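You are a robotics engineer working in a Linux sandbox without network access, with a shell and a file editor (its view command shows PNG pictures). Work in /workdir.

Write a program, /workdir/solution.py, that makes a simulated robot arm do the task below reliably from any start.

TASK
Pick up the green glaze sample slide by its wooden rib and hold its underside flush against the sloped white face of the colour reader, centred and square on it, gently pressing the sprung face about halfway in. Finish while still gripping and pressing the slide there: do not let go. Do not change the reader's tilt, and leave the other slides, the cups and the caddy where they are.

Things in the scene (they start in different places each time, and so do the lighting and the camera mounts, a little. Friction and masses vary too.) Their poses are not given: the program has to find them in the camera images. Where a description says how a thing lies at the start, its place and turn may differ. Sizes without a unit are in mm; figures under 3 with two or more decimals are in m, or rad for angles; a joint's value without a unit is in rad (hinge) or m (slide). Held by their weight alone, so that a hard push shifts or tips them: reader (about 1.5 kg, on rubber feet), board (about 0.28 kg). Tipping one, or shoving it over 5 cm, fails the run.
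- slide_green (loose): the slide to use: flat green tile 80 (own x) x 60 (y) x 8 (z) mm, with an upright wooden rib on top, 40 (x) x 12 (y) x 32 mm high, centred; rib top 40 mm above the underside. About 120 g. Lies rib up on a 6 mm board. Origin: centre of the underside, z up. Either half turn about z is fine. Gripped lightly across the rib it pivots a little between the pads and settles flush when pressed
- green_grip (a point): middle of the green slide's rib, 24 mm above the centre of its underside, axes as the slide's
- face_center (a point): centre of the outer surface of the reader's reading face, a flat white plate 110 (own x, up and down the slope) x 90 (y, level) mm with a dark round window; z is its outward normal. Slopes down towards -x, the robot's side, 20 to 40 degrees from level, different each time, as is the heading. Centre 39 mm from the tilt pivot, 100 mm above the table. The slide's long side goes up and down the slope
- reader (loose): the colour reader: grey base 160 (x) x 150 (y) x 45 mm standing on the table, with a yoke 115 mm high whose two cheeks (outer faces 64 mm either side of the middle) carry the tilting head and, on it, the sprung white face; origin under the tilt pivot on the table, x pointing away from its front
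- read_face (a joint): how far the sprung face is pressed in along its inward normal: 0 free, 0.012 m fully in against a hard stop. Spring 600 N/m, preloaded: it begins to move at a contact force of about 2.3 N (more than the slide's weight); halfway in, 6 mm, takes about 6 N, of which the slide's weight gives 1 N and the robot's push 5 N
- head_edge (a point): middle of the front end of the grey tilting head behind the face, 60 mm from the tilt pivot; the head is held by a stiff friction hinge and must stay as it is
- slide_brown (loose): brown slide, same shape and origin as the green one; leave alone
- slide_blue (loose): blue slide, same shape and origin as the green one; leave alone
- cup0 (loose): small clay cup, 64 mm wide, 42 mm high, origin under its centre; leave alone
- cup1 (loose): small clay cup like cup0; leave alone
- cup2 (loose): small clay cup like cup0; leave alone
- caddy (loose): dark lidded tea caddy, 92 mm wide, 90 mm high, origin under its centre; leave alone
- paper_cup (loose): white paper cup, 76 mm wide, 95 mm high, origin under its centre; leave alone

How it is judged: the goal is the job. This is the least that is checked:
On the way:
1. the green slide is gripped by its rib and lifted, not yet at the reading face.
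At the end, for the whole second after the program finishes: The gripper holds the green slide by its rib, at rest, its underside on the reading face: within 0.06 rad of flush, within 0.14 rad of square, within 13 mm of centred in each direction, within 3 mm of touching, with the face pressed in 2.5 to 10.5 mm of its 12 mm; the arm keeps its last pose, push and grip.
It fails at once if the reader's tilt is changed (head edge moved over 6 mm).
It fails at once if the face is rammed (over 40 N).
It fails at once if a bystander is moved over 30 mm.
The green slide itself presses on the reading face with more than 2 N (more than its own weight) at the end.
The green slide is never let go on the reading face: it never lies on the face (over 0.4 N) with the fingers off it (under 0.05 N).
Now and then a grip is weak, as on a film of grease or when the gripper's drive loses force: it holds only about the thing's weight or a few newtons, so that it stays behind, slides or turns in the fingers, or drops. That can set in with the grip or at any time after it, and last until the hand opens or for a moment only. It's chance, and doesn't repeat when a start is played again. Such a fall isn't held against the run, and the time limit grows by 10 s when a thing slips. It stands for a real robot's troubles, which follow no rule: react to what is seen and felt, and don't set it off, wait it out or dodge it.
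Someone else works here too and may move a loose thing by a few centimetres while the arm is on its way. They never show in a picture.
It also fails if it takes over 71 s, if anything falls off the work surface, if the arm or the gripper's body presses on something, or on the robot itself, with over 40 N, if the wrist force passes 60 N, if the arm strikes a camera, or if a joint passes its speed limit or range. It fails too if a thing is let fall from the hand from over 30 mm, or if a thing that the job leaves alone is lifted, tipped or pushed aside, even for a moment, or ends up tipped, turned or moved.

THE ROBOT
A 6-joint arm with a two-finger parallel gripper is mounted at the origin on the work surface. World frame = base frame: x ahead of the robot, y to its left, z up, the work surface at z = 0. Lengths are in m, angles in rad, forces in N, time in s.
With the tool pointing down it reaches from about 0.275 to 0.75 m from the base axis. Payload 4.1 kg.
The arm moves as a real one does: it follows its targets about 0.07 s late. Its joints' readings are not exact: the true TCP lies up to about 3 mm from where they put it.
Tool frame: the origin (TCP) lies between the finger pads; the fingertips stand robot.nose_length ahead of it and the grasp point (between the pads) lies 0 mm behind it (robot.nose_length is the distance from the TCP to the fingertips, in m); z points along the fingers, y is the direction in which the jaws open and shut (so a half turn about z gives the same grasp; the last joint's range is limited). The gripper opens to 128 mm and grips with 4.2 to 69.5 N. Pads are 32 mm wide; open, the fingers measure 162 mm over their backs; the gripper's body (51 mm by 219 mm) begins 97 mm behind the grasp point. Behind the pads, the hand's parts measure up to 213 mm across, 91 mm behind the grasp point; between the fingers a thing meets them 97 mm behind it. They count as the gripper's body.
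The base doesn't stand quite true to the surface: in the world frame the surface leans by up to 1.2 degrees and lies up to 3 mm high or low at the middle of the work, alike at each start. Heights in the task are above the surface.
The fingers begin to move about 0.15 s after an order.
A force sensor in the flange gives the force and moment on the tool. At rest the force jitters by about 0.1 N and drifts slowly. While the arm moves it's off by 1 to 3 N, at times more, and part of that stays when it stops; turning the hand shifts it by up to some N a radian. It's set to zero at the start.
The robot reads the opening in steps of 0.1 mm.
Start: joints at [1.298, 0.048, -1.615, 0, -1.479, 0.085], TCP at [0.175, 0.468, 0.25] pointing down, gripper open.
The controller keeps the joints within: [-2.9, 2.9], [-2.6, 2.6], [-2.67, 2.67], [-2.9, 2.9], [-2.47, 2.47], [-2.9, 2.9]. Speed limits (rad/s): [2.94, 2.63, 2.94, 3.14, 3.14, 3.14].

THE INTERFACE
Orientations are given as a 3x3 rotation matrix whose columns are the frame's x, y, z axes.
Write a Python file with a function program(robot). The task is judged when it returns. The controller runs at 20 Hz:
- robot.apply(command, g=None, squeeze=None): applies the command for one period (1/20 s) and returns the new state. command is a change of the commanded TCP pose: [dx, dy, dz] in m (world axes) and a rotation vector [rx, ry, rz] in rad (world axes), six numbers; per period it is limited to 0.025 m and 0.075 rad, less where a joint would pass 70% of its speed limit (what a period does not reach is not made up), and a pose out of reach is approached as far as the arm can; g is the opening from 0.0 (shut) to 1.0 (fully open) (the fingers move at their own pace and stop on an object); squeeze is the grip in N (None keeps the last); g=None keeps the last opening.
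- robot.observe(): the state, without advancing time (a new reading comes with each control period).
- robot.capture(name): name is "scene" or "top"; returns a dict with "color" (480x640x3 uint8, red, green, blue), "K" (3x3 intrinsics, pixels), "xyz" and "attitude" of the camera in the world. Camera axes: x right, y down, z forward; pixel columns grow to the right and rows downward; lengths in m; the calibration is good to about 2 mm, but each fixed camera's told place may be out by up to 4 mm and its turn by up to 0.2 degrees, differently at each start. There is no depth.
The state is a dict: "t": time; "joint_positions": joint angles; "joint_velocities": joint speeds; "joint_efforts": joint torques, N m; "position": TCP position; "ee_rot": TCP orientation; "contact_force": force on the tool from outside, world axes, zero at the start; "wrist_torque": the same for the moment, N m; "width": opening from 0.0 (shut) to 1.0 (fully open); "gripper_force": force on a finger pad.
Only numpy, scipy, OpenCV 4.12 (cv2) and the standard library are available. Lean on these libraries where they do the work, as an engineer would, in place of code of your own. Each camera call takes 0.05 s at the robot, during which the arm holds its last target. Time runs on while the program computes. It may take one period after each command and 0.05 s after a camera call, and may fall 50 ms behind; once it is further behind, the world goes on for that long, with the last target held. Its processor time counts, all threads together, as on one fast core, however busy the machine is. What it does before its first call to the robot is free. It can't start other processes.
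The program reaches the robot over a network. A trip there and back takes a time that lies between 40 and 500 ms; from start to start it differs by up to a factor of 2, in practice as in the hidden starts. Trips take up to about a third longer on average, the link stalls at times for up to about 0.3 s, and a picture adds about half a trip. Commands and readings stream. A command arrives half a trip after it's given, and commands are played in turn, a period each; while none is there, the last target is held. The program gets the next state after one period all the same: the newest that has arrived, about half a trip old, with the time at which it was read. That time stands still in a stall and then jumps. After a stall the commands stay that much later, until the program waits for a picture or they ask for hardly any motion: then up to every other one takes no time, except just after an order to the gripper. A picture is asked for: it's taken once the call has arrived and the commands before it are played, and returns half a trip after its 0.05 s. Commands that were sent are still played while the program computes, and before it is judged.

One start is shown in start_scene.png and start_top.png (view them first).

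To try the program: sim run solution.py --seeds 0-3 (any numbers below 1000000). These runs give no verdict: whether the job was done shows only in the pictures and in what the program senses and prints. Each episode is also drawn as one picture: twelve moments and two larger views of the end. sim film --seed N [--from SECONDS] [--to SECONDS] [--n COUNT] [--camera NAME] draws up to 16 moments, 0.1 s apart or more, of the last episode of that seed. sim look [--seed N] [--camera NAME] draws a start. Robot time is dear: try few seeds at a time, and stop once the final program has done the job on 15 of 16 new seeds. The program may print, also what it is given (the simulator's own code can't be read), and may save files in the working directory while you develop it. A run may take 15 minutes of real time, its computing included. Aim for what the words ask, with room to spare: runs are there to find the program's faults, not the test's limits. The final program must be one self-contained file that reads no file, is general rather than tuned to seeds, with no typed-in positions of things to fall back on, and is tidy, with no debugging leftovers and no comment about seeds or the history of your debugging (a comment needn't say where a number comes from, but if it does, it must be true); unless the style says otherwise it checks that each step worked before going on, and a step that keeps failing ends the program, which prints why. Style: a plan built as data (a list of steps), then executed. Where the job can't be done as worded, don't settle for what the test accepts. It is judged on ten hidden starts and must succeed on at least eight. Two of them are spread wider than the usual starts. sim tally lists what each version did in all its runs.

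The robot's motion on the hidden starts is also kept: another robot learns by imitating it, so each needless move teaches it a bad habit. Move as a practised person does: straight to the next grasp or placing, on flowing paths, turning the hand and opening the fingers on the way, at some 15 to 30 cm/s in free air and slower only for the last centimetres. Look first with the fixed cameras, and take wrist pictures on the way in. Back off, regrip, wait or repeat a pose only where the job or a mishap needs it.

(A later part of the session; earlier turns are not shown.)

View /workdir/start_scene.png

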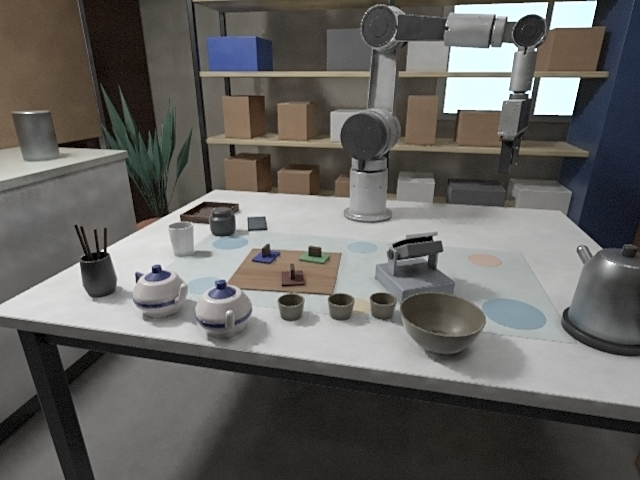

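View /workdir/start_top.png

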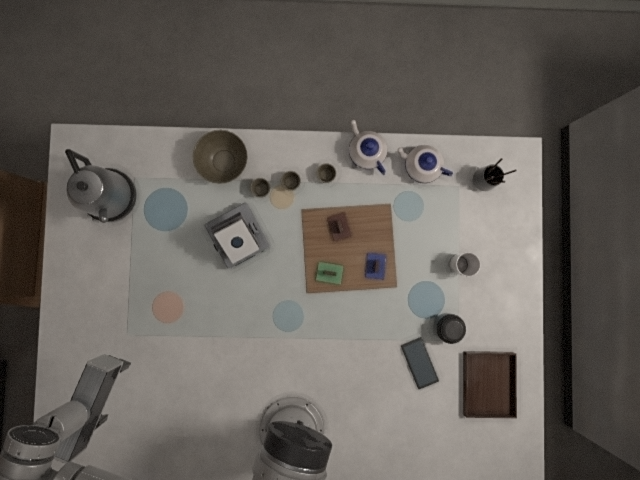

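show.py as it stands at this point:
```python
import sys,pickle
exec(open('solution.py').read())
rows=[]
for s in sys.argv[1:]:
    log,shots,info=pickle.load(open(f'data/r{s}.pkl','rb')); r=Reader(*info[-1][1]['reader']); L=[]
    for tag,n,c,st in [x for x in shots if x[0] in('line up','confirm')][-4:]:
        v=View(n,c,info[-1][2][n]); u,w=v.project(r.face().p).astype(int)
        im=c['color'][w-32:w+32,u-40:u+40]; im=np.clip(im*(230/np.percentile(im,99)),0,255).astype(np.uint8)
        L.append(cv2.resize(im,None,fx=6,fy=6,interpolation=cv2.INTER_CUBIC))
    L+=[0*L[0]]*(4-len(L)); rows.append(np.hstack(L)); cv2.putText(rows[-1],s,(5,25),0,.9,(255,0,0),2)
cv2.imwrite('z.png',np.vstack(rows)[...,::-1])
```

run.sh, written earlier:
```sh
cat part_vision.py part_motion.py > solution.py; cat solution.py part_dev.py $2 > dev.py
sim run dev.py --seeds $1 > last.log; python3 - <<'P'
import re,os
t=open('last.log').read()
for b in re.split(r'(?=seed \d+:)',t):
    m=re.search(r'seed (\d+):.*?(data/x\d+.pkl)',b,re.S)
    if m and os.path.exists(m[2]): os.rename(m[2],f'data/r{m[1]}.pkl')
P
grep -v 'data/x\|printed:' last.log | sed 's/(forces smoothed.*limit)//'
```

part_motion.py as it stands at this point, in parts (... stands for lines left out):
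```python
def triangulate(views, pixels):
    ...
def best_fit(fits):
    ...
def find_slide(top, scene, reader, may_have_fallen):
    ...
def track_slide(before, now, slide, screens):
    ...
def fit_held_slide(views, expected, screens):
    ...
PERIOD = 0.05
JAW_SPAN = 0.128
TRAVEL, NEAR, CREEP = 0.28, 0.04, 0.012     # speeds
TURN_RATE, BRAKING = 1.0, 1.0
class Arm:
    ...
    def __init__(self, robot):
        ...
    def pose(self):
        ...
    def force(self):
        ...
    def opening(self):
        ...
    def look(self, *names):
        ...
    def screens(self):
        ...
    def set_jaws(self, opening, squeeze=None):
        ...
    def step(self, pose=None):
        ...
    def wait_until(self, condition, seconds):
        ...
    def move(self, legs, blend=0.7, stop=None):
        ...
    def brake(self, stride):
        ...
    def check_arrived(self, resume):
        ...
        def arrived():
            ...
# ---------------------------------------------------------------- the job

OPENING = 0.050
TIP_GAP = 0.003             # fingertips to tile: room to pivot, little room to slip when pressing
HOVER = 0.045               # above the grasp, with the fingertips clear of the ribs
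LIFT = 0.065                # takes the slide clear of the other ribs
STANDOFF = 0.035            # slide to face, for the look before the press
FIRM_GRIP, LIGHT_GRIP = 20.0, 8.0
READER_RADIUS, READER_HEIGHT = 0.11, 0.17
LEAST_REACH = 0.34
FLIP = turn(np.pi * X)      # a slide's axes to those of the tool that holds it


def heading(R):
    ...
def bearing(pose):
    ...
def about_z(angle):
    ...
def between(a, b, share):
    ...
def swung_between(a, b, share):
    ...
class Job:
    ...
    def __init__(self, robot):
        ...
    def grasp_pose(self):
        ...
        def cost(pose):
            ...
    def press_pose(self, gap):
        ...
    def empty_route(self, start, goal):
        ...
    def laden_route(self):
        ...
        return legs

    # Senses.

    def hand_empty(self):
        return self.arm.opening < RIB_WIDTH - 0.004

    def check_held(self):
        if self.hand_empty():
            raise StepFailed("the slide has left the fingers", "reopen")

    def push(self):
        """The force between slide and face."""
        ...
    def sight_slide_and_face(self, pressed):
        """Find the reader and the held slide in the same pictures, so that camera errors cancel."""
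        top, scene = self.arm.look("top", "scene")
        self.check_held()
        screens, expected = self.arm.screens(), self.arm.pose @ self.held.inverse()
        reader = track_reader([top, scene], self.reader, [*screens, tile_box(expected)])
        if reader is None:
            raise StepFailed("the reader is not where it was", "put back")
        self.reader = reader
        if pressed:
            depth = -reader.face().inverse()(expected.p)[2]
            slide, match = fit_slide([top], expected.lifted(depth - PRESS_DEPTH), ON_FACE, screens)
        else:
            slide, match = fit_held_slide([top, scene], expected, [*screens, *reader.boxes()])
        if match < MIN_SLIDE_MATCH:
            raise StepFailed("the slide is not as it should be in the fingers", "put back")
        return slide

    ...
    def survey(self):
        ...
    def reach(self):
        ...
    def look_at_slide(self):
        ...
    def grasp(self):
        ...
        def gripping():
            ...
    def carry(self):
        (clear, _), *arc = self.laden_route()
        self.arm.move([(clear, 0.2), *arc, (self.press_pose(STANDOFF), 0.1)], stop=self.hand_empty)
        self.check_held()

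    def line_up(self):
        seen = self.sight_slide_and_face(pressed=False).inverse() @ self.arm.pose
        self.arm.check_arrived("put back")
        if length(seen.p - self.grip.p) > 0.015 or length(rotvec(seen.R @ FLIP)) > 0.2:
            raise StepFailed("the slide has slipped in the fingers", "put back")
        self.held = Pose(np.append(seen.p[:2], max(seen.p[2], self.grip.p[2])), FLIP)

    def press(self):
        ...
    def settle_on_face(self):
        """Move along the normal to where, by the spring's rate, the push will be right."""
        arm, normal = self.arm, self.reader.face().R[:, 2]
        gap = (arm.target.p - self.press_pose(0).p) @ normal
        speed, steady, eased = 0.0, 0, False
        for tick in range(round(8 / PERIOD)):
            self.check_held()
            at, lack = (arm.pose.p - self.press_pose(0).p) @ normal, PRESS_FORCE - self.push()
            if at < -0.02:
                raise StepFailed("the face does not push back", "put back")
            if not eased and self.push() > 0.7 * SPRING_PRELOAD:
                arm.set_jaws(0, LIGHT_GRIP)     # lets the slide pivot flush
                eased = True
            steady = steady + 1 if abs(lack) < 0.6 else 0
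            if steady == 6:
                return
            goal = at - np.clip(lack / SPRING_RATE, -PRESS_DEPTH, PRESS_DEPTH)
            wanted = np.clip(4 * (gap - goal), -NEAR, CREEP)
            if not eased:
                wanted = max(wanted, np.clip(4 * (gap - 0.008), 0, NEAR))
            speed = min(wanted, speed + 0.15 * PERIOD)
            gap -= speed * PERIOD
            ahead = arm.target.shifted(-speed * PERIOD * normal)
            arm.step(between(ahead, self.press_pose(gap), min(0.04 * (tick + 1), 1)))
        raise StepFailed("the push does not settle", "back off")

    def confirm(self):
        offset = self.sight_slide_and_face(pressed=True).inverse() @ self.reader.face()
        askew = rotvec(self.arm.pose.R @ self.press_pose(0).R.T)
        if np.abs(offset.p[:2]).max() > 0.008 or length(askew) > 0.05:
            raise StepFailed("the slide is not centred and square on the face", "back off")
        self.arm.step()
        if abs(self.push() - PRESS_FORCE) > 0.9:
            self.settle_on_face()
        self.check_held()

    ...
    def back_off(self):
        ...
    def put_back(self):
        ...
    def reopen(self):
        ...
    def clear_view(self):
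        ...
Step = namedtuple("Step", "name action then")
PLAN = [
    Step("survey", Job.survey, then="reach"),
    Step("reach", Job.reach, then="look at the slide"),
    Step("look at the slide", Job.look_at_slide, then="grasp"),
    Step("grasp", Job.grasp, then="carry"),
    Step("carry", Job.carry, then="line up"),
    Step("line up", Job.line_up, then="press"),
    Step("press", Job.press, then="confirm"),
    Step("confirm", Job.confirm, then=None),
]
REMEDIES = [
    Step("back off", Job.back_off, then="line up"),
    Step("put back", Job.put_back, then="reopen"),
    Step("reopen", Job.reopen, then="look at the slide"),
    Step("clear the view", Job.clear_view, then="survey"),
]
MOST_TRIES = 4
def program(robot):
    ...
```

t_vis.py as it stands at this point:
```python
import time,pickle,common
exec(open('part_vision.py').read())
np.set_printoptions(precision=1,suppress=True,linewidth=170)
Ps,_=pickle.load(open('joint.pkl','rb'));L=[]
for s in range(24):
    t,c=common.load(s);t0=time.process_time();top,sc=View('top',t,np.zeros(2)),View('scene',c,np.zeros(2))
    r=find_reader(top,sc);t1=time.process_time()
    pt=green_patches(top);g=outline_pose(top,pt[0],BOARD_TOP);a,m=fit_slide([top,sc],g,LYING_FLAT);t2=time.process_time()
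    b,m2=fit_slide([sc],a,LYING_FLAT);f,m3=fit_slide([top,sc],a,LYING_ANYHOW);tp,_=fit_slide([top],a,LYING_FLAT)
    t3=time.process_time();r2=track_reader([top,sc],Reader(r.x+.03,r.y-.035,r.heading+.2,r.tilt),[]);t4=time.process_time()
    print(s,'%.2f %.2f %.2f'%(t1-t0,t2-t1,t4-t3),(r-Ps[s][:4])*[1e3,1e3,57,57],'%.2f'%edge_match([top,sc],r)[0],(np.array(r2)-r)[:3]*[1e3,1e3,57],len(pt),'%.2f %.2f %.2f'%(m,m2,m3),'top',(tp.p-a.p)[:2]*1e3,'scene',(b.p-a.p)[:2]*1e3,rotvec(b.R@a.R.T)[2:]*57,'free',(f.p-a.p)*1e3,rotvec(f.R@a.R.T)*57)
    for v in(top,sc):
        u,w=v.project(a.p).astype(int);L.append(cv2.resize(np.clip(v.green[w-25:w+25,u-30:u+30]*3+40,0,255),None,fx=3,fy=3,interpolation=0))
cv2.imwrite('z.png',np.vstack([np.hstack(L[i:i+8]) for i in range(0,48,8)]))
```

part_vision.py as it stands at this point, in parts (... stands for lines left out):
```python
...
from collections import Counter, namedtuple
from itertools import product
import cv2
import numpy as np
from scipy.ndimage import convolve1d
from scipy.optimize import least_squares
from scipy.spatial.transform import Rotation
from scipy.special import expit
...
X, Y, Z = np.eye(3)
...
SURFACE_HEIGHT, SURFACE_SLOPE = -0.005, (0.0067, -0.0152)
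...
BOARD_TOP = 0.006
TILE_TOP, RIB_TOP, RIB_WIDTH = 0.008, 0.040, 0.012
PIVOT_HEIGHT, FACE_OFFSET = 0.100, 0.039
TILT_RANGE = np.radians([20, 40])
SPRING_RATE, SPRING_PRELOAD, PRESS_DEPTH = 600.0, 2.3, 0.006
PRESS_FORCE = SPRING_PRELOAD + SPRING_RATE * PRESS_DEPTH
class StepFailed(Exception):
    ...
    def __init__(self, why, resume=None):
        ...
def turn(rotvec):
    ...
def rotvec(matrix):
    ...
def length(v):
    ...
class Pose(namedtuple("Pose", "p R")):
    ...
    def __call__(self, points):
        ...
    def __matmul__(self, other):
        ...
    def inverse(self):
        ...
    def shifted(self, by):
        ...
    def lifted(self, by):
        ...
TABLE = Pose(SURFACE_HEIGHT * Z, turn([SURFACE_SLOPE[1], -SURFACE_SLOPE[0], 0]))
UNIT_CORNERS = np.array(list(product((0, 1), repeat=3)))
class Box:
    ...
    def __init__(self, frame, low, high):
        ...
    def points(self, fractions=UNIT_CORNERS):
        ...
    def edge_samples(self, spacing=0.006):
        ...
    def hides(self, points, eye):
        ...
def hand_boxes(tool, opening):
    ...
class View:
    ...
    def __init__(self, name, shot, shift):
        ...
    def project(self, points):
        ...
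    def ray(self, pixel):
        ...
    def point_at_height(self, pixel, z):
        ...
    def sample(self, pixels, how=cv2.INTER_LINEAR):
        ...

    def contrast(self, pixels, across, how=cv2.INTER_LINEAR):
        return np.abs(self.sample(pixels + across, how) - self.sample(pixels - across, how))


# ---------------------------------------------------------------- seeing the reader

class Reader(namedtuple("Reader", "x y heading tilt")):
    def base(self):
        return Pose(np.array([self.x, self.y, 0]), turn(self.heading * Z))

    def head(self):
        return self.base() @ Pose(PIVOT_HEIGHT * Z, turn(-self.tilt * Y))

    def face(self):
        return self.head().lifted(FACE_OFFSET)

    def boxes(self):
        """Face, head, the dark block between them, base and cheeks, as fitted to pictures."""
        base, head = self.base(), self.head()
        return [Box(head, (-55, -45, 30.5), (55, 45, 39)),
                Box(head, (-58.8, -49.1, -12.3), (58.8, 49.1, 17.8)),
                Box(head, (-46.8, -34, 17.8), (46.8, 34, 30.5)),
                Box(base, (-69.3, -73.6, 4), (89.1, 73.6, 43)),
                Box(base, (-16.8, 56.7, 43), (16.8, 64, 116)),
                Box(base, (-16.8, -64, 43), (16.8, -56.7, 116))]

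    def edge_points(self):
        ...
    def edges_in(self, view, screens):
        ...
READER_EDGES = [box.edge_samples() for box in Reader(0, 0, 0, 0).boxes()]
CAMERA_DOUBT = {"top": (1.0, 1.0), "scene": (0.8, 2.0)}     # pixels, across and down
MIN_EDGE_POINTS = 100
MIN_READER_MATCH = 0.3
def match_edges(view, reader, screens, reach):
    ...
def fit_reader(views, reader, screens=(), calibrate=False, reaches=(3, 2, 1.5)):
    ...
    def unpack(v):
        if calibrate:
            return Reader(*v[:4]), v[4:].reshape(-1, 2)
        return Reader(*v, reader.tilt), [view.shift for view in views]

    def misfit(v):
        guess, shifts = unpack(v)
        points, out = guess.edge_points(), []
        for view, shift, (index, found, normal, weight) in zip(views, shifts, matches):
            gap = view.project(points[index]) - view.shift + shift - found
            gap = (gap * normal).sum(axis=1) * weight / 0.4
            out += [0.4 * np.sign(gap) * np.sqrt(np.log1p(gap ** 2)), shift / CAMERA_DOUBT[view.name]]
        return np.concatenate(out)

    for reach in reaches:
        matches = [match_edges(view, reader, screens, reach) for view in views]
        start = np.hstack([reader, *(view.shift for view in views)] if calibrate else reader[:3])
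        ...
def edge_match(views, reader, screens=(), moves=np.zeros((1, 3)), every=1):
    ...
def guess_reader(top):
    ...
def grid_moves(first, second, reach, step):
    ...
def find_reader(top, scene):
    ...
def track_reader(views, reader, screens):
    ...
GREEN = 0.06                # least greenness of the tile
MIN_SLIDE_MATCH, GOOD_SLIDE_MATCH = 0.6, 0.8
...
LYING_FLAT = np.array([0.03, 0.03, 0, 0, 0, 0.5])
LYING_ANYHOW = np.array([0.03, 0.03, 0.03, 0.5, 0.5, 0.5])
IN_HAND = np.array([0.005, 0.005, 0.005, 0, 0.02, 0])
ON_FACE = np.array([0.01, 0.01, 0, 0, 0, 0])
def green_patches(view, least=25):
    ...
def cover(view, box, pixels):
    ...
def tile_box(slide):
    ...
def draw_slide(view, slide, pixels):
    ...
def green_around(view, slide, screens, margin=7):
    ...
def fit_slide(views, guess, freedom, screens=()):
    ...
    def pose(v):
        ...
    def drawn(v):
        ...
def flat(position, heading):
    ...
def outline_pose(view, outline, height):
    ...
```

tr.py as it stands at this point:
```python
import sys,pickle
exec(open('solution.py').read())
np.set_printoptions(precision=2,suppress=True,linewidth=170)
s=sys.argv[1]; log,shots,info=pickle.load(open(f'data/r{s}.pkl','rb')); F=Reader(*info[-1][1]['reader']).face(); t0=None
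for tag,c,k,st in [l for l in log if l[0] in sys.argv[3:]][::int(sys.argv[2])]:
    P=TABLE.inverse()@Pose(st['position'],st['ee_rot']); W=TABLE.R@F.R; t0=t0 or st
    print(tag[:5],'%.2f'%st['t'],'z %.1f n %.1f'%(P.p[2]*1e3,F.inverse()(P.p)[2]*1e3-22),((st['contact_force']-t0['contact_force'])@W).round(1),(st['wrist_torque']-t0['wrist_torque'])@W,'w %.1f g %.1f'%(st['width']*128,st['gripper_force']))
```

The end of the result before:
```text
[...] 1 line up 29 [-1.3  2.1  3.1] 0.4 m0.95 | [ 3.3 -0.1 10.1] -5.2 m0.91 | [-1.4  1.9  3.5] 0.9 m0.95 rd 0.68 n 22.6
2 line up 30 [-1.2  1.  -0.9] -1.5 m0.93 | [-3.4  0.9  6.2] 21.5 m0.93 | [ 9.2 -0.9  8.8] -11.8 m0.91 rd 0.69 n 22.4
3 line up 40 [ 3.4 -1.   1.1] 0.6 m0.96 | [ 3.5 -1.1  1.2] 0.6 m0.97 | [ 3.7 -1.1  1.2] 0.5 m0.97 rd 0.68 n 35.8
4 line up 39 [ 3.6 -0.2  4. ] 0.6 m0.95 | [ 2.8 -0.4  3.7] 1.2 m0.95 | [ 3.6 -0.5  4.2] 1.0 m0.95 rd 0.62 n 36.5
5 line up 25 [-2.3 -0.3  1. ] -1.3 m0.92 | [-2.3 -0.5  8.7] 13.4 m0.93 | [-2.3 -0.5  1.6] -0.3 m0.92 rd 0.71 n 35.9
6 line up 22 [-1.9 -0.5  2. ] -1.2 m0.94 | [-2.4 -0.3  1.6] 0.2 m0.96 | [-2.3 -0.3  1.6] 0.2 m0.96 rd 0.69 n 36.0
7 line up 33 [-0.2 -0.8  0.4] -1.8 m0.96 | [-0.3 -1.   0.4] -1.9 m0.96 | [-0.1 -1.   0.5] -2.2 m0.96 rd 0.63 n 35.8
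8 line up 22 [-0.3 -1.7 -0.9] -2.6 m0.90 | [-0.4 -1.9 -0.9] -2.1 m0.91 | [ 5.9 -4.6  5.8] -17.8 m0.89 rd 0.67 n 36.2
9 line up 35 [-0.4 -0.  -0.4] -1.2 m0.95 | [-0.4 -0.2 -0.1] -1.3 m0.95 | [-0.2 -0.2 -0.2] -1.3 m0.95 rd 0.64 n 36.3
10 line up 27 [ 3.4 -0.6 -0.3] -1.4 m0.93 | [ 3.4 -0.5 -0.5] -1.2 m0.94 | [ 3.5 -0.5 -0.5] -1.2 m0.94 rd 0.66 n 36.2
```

```bash
cd /workdir; python3 - <<'E'
s=open('part_motion.py').read()
s=s.replace("FIRM_GRIP, LIGHT_GRIP = 20.0, 8.0","LIGHT_GRIP, FIRM_GRIP, HARD_GRIP = 8.0, 20.0, 60.0")
s=s.replace('''    def check_held(self):''','''    def mind_grip(self):
        """Squeeze harder if the pads' force sags; True once the slide is gone."""
        if self.arm.state["gripper_force"] < 0.6 * FIRM_GRIP:
            self.arm.set_jaws(0, HARD_GRIP)
        return self.hand_empty()

    def check_held(self):''')
s=s.replace("(self.press_pose(STANDOFF), 0.1)], stop=self.hand_empty)","(self.press_pose(STANDOFF), 0.1)], stop=self.mind_grip)")
s=s.replace("np.clip(lack / SPRING_RATE, -PRESS_DEPTH, PRESS_DEPTH)","np.clip(lack / SPRING_RATE, -0.008, 0.008)")
open('part_motion.py','w').write(s)
E
cat > inj_tilt.py <<'E'
_fr=find_reader
def find_reader(t,s):
    r=_fr(t,s); e=.08 if r.tilt<.5 else -.08; print('tilt error',e); return r._replace(tilt=r.tilt+e)
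E
cat > inj_move.py <<'E'
def _mv(job,done=[]):
    Job.reach(job)
    if done: return
    done.append(1); a=job.arm; Job.grasp(job); g=a.target; q=Pose(g.p+[.018,.022,0],turn(.3*Z)@g.R)
    a.move([(g.lifted(-.01),.05),(q.lifted(-.01),.05),(q.lifted(-.001),.02)]); a.set_jaws(OPENING); a.wait_until(lambda:a.opening>.04,2)
    a.move([(q.lifted(-HOVER),.1),(g.lifted(-HOVER),.1)]); job.handled=False; job._true=q
    r=job.reader; job.reader=Reader(r.x-.025,r.y+.03,r.heading+.15,r.tilt)
def _lk(job):
    Job.look_at_slide(job); e=job._true.inverse()@job.grasp_pose(); print('regrasp error',e.p*1e3,rotvec(e.R)*57)
PLAN[1]=_wrap(PLAN[1]._replace(action=_mv)); PLAN[2]=_wrap(PLAN[2]._replace(action=_lk))
E
cat > inj_drop.py <<'E'
_mg=Job.mind_grip
def _m(job,st=[0]):
    st[0]+=1
    if st[0]==26: job.arm.set_jaws(.02); return False
    if st[0]==31: job.arm.set_jaws(0,20)
    return _mg(job) if not 26<=st[0]<=31 else False
Job.mind_grip=_m
E
bash run.sh 3 inj_tilt.py; python3 tr.py 3 4 press after | tail -11; bash run.sh 8 inj_tilt.py; python3 tr.py 8 4 press after | tail -11; bash run.sh 11-12 inj_move.py; bash run.sh 14 inj_drop.py; python3 show.py 3 8 11 12
```

View /workdir/z.png

```text
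seed 3: ran (17.02 s, 0.22 s of it while the program computed)
  peaks : {'wrist_N': 4.54, 'joint_speed': 0.57}
    tilt error -0.08
    line up slide in face [ 4.6 -0.3 36.2] [-0.  -1.6 -0.1] in hand [ 2.7 -1.   0.6] reader moved [-0.6  0.   0.1] tilt 35.1
    confirm slide in face [-1.2  1.8 -6. ] [ 0.  -0.1  0.1] in hand [ 0.3  0.2 -2.5] reader moved [-0.1 -0.  -0.1] tilt 35.1
    Holding the slide on the face with 5.7 N.
    survey@0.0 reach@0.8 look at the slide@4.5 grasp@4.9 carry@6.7 line up@9.6 press@10.5 confirm@14.2 end@15.2
    push 5.66 grip 8.0 opening 11.9
seed 3 drawn, picture: /workdir/pics/film_44_3.png
1 run
press 12.53 z 149.5 n 0.7 [-0.9  0.5  4.7] [0.04 0.03 0.03] w 11.9 g 8.0
press 12.73 z 149.4 n 0.5 [-1.5  0.1  4.6] [-0.02  0.18 -0.01] w 11.9 g 8.0
press 12.93 z 148.9 n -0.1 [-1.1  0.4  4.7] [-0.05  0.08 -0.  ] w 11.9 g 8.0
press 13.13 z 148.0 n -1.1 [-1.4  0.5  4.8] [0.09 0.17 0.01] w 11.9 g 8.0
press 13.33 z 148.0 n -1.2 [-1.7  0.1  5. ] [-0.04  0.17 -0.01] w 11.9 g 8.0
press 13.53 z 147.4 n -2.0 [-0.7  0.2  4.5] [-0.05 -0.    0.  ] w 11.9 g 8.0
press 13.72 z 147.2 n -2.2 [-0.8  0.3  4.8] [-0.07  0.04 -0.01] w 11.9 g 8.0
press 13.92 z 146.7 n -2.8 [-0.6  0.2  5.1] [-0.11  0.03 -0.01] w 11.9 g 8.0
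press 14.12 z 146.1 n -3.5 [0.  0.2 5.5] [-0.1  -0.15  0.  ] w 11.9 g 8.0
after 15.27 z 146.1 n -3.5 [-0.1  0.1  5.7] [-0.09 -0.13 -0.  ] w 11.9 g 8.0
after 15.47 z 146.1 n -3.5 [0.  0.3 5.6] [-0.12 -0.16 -0.01] w 11.9 g 8.0
seed 8: ran (16.62 s, 0.47 s of it while the program computed)
  peaks : {'wrist_N': 5.3, 'joint_speed': 0.27}
    tilt error 0.08
    line up slide in face [-2.3 -2.1 36.5] [ 0.9 -1.2  1.8] in hand [-0.6 -1.6 -0.2] reader moved [ 2.7  0.9 -2. ] tilt 27.0
    confirm slide in face [ 4.6  0.9 -6. ] [-0.2 -0.1 -0.3] in hand [-1.  -1.2 -0.6] reader moved [-3.7 -2.2  0.3] tilt 27.0
    Holding the slide on the face with 5.8 N.
    survey@0.0 reach@0.9 look at the slide@4.1 grasp@4.7 carry@6.6 line up@9.3 press@10.3 confirm@13.6 end@14.7
    push 5.68 grip 8.0 opening 11.9
seed 8 drawn, picture: /workdir/pics/film_45_8.png
1 run
press 11.81 z 163.6 n 7.3 [ 0.1 -0.1  0.5] [0.03 0.   0.  ] w 11.9 g 20.0
press 12.01 z 160.8 n 4.4 [-0.2  0.1  0.2] [ 0.02 -0.01 -0.01] w 11.9 g 20.0
press 12.19 z 158.8 n 2.2 [-0.4  0.2  3.2] [0.13 0.21 0.01] w 11.9 g 20.0
press 12.41 z 156.7 n -0.3 [ 0.6 -0.5  3.8] [ 0.06 -0.06 -0.01] w 11.9 g 8.0
press 12.60 z 155.5 n -1.6 [1.  0.1 3.7] [ 0.13 -0.14 -0.04] w 11.9 g 8.0
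press 12.81 z 155.4 n -1.8 [-0.2 -0.1  4.2] [0.11 0.19 0.01] w 11.9 g 8.0
press 13.01 z 153.3 n -4.1 [ 1.2 -0.   5. ] [ 0.23 -0.17 -0.03] w 11.9 g 8.0
press 13.20 z 152.7 n -4.7 [1.1 0.9 5.1] [ 0.25 -0.17 -0.04] w 11.9 g 8.0
press 13.41 z 152.6 n -4.9 [-0.3  0.2  5.9] [ 0.21  0.15 -0.01] w 11.9 g 8.0
press 13.61 z 151.9 n -5.6 [0.7 0.8 6. ] [ 0.33 -0.01 -0.01] w 11.9 g 8.0
after 14.94 z 152.1 n -5.4 [0.8 1.4 5.9] [ 0.43 -0.03 -0.03] w 11.9 g 8.0
seed 11: ran (22.48 s, 0.46 s of it while the program computed)
  peaks : {'wrist_N': 7.27, 'joint_speed': 0.53}
    regrasp error [ 1.2 -3.4 -0. ] [ 0.   0.  -1.3]
    line up slide in face [-19.6  25.9  49.9] [ 4.5 -2.2  7.2] in hand [-3.2 -1.3  3.8] reader moved [ 24.8 -30.1  -8.5] tilt 30.6
    confirm slide in face [-4.9  0.4 -6. ] [ 0.7 -0.1  1.2] in hand [-7.7  0.1 -1.1] reader moved [ 1.8  1.2 -1.4] tilt 30.6
    Holding the slide on the face with 5.5 N.
    survey@0.0 reach@0.7 look at the slide@9.4 grasp@9.8 carry@11.9 line up@14.9 press@15.8 confirm@19.8 end@20.7
    push 5.76 grip 8.0 opening 11.9
seed 12: ran (21.98 s, 0.43 s of it while the program computed)
  peaks : {'wrist_N': 5.04, 'joint_speed': 0.3}
    regrasp error [-1.2 -1.6 -0. ] [ 0.  -0.   4.1]
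    line up slide in face [-3.2 30.  43.6] [ 5.6 -3.   6.5] in hand [ 3.  -0.9  0.9] reader moved [ 24.9 -30.   -8.6] tilt 39.3
    confirm slide in face [-3.4  3.2 -6. ] [-0.1 -0.1 -0.1] in hand [-1.6  1.4 -3. ] reader moved [ 0.9 -0.2  0.1] tilt 39.3
    Holding the slide on the face with 5.8 N.
    survey@0.0 reach@0.7 look at the slide@9.6 grasp@10.1 carry@12.1 line up@14.5 press@15.5 confirm@19.3 end@20.2
    push 5.79 grip 8.0 opening 11.9
seed 11 drawn, picture: /workdir/pics/film_47_11.png
seed 12 drawn, picture: /workdir/pics/film_47_12.png
2 run
seed 14: ran (26.1 s, 0.68 s of it while the program computed)
  peaks : {'wrist_N': 5.24, 'joint_speed': 0.38}
    'carry' failed: the slide has left the fingers; going on with 'reopen'.
    'reopen' failed: the slide may lie anywhere; going on with 'clear the view'.
    line up slide in face [ 2.3  2.6 31.6] [-0.1 -0.8 -0.2] in hand [ 0.8  2.3 -4.5] reader moved [ 0.1 -0.1  0.2] tilt 30.5
    confirm slide in face [-0.9  2.1 -6. ] [-0.  -0.1 -0.1] in hand [-0.4  3.3 -7.4] reader moved [ 1.2 -0.1  0.1] tilt 30.5
    Holding the slide on the face with 5.7 N.
    survey@0.0 reach@0.9 look at the slide@4.1 grasp@4.6 carry@6.5 reopen@8.7 clear the view@8.7 survey@10.8 reach@12.1 look at the slide@14.9 grasp@15.4 carry@17.2 line up@19.3 press@20.4 confirm@23.0 end@24.2
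    push 5.84 grip 8.0 opening 11.9
seed 14 drawn, picture: /workdir/pics/film_48_14.png
1 run
```

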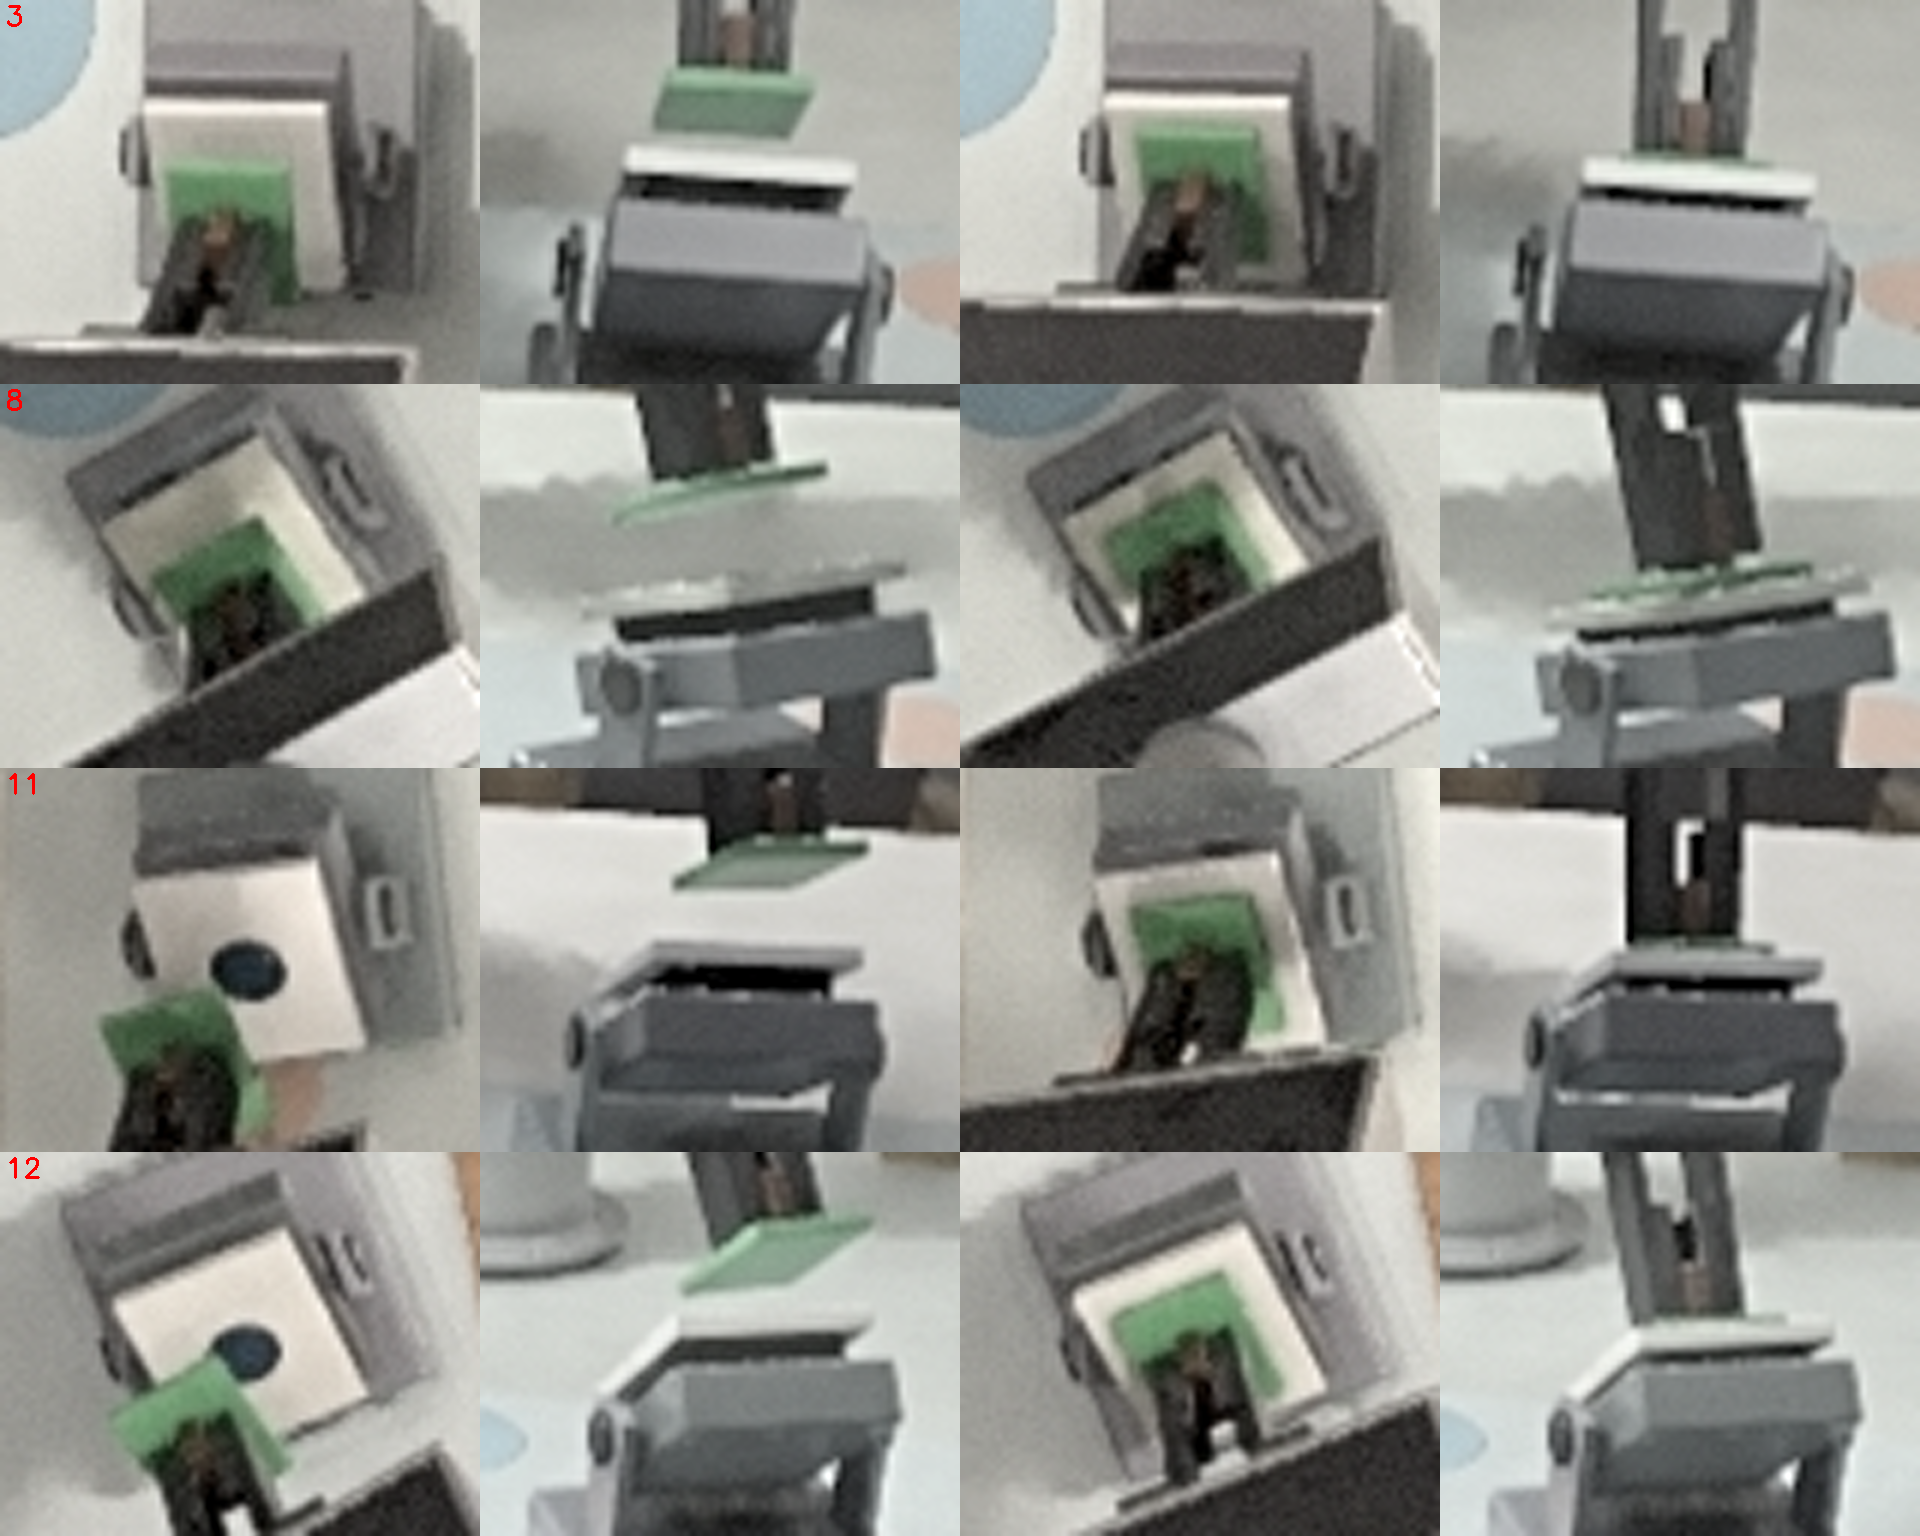

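```bash
cd /workdir; python3 - <<'E'
s=open('part_vision.py').read()
s=s.replace('''class Reader(namedtuple("Reader", "x y heading tilt")):
''','''class Reader(namedtuple("Reader", "x y heading tilt depth", defaults=[0.0])):
    """Where the reader stands, how its head is tilted and how far its face is pressed in."""

''')
s=s.replace("lifted(FACE_OFFSET)","lifted(FACE_OFFSET - self.depth)")
s=s.replace("Box(head, (-55, -45, 30.5), (55, 45, 39))","Box(head.lifted(-self.depth), (-55, -45, 30.5), (55, 45, 39))").replace("(46.8, 34, 30.5))","(46.8, 34, 30.5 - 1e3 * self.depth))")
s=s.replace("Reader(*v, reader.tilt)","Reader(*v, *reader[3:])").replace("np.hstack([reader, *","np.hstack([reader[:4], *")
open('part_vision.py','w').write(s)
s=open('part_motion.py').read()
s=s.replace("= 8.0, 20.0, 60.0","= 7.0, 20.0, 60.0")
s=s.replace('''        reader = track_reader([top, scene], self.reader, [*screens, tile_box(expected)])
''','''        reader = self.reader._replace(depth=PRESS_DEPTH if pressed else 0.0)
        reader = track_reader([top, scene], reader, [*screens, tile_box(expected)])
''').replace('''        self.reader = reader
        if pressed:
            depth = -reader.face().inverse()(expected.p)[2]
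            slide, match = fit_slide([top], expected.lifted(depth - PRESS_DEPTH), ON_FACE, screens)
''','''        if pressed:
            gap = reader.face().inverse()(expected.p)[2]
            slide, match = fit_slide([top], expected.lifted(-gap), ON_FACE, screens)
''').replace('''fingers", "put back")
        return slide
''','''fingers", "put back")
        return slide, reader
''')
s=s.replace('''        seen = self.sight_slide_and_face(pressed=False).inverse() @ self.arm.pose
''','''        slide, self.reader = self.sight_slide_and_face(pressed=False)
        seen = slide.inverse() @ self.arm.pose
''')
s=s.replace('''        offset = self.sight_slide_and_face(pressed=True).inverse() @ self.reader.face()
        askew = rotvec(self.arm.pose.R @ self.press_pose(0).R.T)
        if np.abs(offset.p[:2]).max() > 0.008 or length(askew) > 0.05:''','''        slide, reader = self.sight_slide_and_face(pressed=True)
        offset = reader.face().inverse() @ slide
        if np.abs(offset.p[:2]).max() > 0.009 or length(rotvec(offset.R)) > 0.06:''')
s=s.replace('''        top, scene = self.arm.look("top", "scene")
        self.check_held()
''','''        top, scene = self.arm.look("top", "scene")
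        self.check_held()
        remedy = "back off" if pressed else "put back"
''').replace('where it was", "put back")','where it was", remedy)').replace('should be in the fingers", "put back")','should be in the fingers", remedy)')
open('part_motion.py','w').write(s)
E
sed -e 's/26/38/g; s/31/43/g' inj_drop.py > inj_drop2.py
cat > inj_drop3.py <<'E'
def _lu(job,d=[]):
    if not d:
        d.append(1); job.arm.set_jaws(.02); job.arm.wait_until(lambda:0,.5); job.arm.set_jaws(0,20); job.arm.wait_until(lambda:0,.3)
    Job.line_up(job)
PLAN[5]=_wrap(PLAN[5]._replace(action=_lu))
E
bash run.sh 15-17 inj_drop2.py; bash run.sh 18-19 inj_drop3.py
cat > show2.py <<'E'
import sys,pickle,cv2,numpy as np
R=[]
for s in sys.argv[1:]:
    sh=[x for x in pickle.load(open(f'data/r{s}.pkl','rb'))[1] if x[0]=='survey'][:4][-2:]
    R.append(cv2.resize(np.hstack([sh[0][2]['color'][180:340,150:430],sh[1][2]['color'][180:340,260:540]]),None,fx=2.5,fy=2.5,interpolation=2))
cv2.imwrite('z.png',np.vstack(R)[...,::-1])
E
python3 show2.py 15 16 17 18 19
```

View /workdir/z.png

```text
seed 15: ran (16.47 s, 1.38 s of it while the program computed)
  peaks : {'wrist_N': 5.76, 'joint_speed': 0.28}
    'line up' failed: the slide has left the fingers; going on with 'reopen'.
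    'reopen' failed: the slide may lie anywhere; going on with 'clear the view'.
    'survey' failed: the green slide lies tipped over, its rib out of reach; going on with 'survey'.
    'survey' failed: the green slide lies tipped over, its rib out of reach; going on with 'survey'.
    'survey' failed: the green slide lies tipped over, its rib out of reach; going on with 'survey'.
    Giving up at 'survey': the green slide lies tipped over, its rib out of reach.
    survey@0.0 reach@0.7 look at the slide@3.4 grasp@3.8 carry@5.5 line up@7.9 reopen@8.6 clear the view@8.6 survey@10.7 survey@11.7 survey@12.7 survey@13.7 end@14.7
seed 16: ran (18.29 s, 1.31 s of it while the program computed)
  peaks : {'wrist_N': 6.6, 'joint_speed': 0.27}
    'carry' failed: the slide has left the fingers; going on with 'reopen'.
    'reopen' failed: the slide may lie anywhere; going on with 'clear the view'.
    'survey' failed: the green slide lies tipped over, its rib out of reach; going on with 'survey'.
    'survey' failed: the green slide lies tipped over, its rib out of reach; going on with 'survey'.
    'survey' failed: the green slide lies tipped over, its rib out of reach; going on with 'survey'.
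    Giving up at 'survey': the green slide lies tipped over, its rib out of reach.
    survey@0.0 reach@1.0 look at the slide@4.2 grasp@4.7 carry@6.6 reopen@9.3 clear the view@9.3 survey@11.2 survey@12.5 survey@13.9 survey@15.1 end@16.4
seed 17: stopped at 17.60 s: the arm or the gripper's body pressed on something with over 40 N (gripper body/arm wrist3 on head_c0) (17.6 s, 0.43 s of it while the program computed)
  peaks : {'wrist_N': 42.5, 'joint_speed': 0.27}
    'carry' failed: the slide has left the fingers; going on with 'reopen'.
    'reopen' failed: the slide may lie anywhere; going on with 'clear the view'.
seed 15 drawn, picture: /workdir/pics/film_51_15.png
seed 16 drawn, picture: /workdir/pics/film_51_16.png
seed 17 drawn, picture: /workdir/pics/film_51_17.png
3 run
seed 18: ran (36.56 s, 0.38 s of it while the program computed)
  peaks : {'wrist_N': 3.71, 'joint_speed': 0.57}
    'line up' failed: the slide has left the fingers; going on with 'reopen'.
    'reopen' failed: the slide may lie anywhere; going on with 'clear the view'.
    'look at the slide' failed: the slide is not where it was; going on with 'clear the view'.
    'look at the slide' failed: the slide is not where it was; going on with 'clear the view'.
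    'look at the slide' failed: the slide is not where it was; going on with 'clear the view'.
    Giving up at 'look at the slide': the slide is not where it was.
    survey@0.0 reach@1.0 look at the slide@4.7 grasp@5.3 carry@7.2 line up@10.0 reopen@11.8 clear the view@11.8 survey@13.6 reach@14.7 look at the slide@16.8 clear the view@17.3 survey@19.3 reach@20.4 look at the slide@22.5 clear the view@23.1 survey@25.1 reach@26.2 look at the slide@28.4 clear the view@28.9 survey@30.9 reach@32.0 look at the slide@34.1 end@34.6
seed 19: ran (46.23 s, 0.98 s of it while the program computed)
  peaks : {'wrist_N': 4.78, 'joint_speed': 0.27}
    'line up' failed: the slide has left the fingers; going on with 'reopen'.
    'reopen' failed: the slide may lie anywhere; going on with 'clear the view'.
    line up slide in face [ 7.2  2.3 36.7] [ 0.  15.2 -0.1] in hand [6.6 1.7 0.9] reader moved [ 0.1 -0.   0.1] tilt 20.9
    'line up' failed: the slide has slipped in the fingers; going on with 'put back'.
    line up slide in face [ 7.2  2.3 36.1] [ 0.  14.6  0. ] in hand [6.7 1.9 0.4] reader moved [-0.  0. -0.] tilt 20.9
    'line up' failed: the slide has slipped in the fingers; going on with 'put back'.
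    line up slide in face [ 7.1  2.3 36.6] [ 0.  15.1 -0. ] in hand [6.6 1.7 0.9] reader moved [ 0. -0. -0.] tilt 20.9
    Giving up at 'line up': the slide has slipped in the fingers.
    survey@0.0 reach@0.9 look at the slide@4.6 grasp@5.1 carry@7.0 line up@10.2 reopen@12.1 clear the view@12.1 survey@14.0 reach@15.3 look at the slide@17.5 grasp@18.1 carry@20.0 line up@22.0 put back@23.1 reopen@26.7 look at the slide@28.2 grasp@28.8 carry@30.6 line up@32.5 put back@33.7 reopen@37.4 look at the slide@38.9 grasp@39.4 carry@41.2 line up@43.2 end@44.3
seed 18 drawn, picture: /workdir/pics/film_53_18.png
seed 19 drawn, picture: /workdir/pics/film_53_19.png
2 run
```

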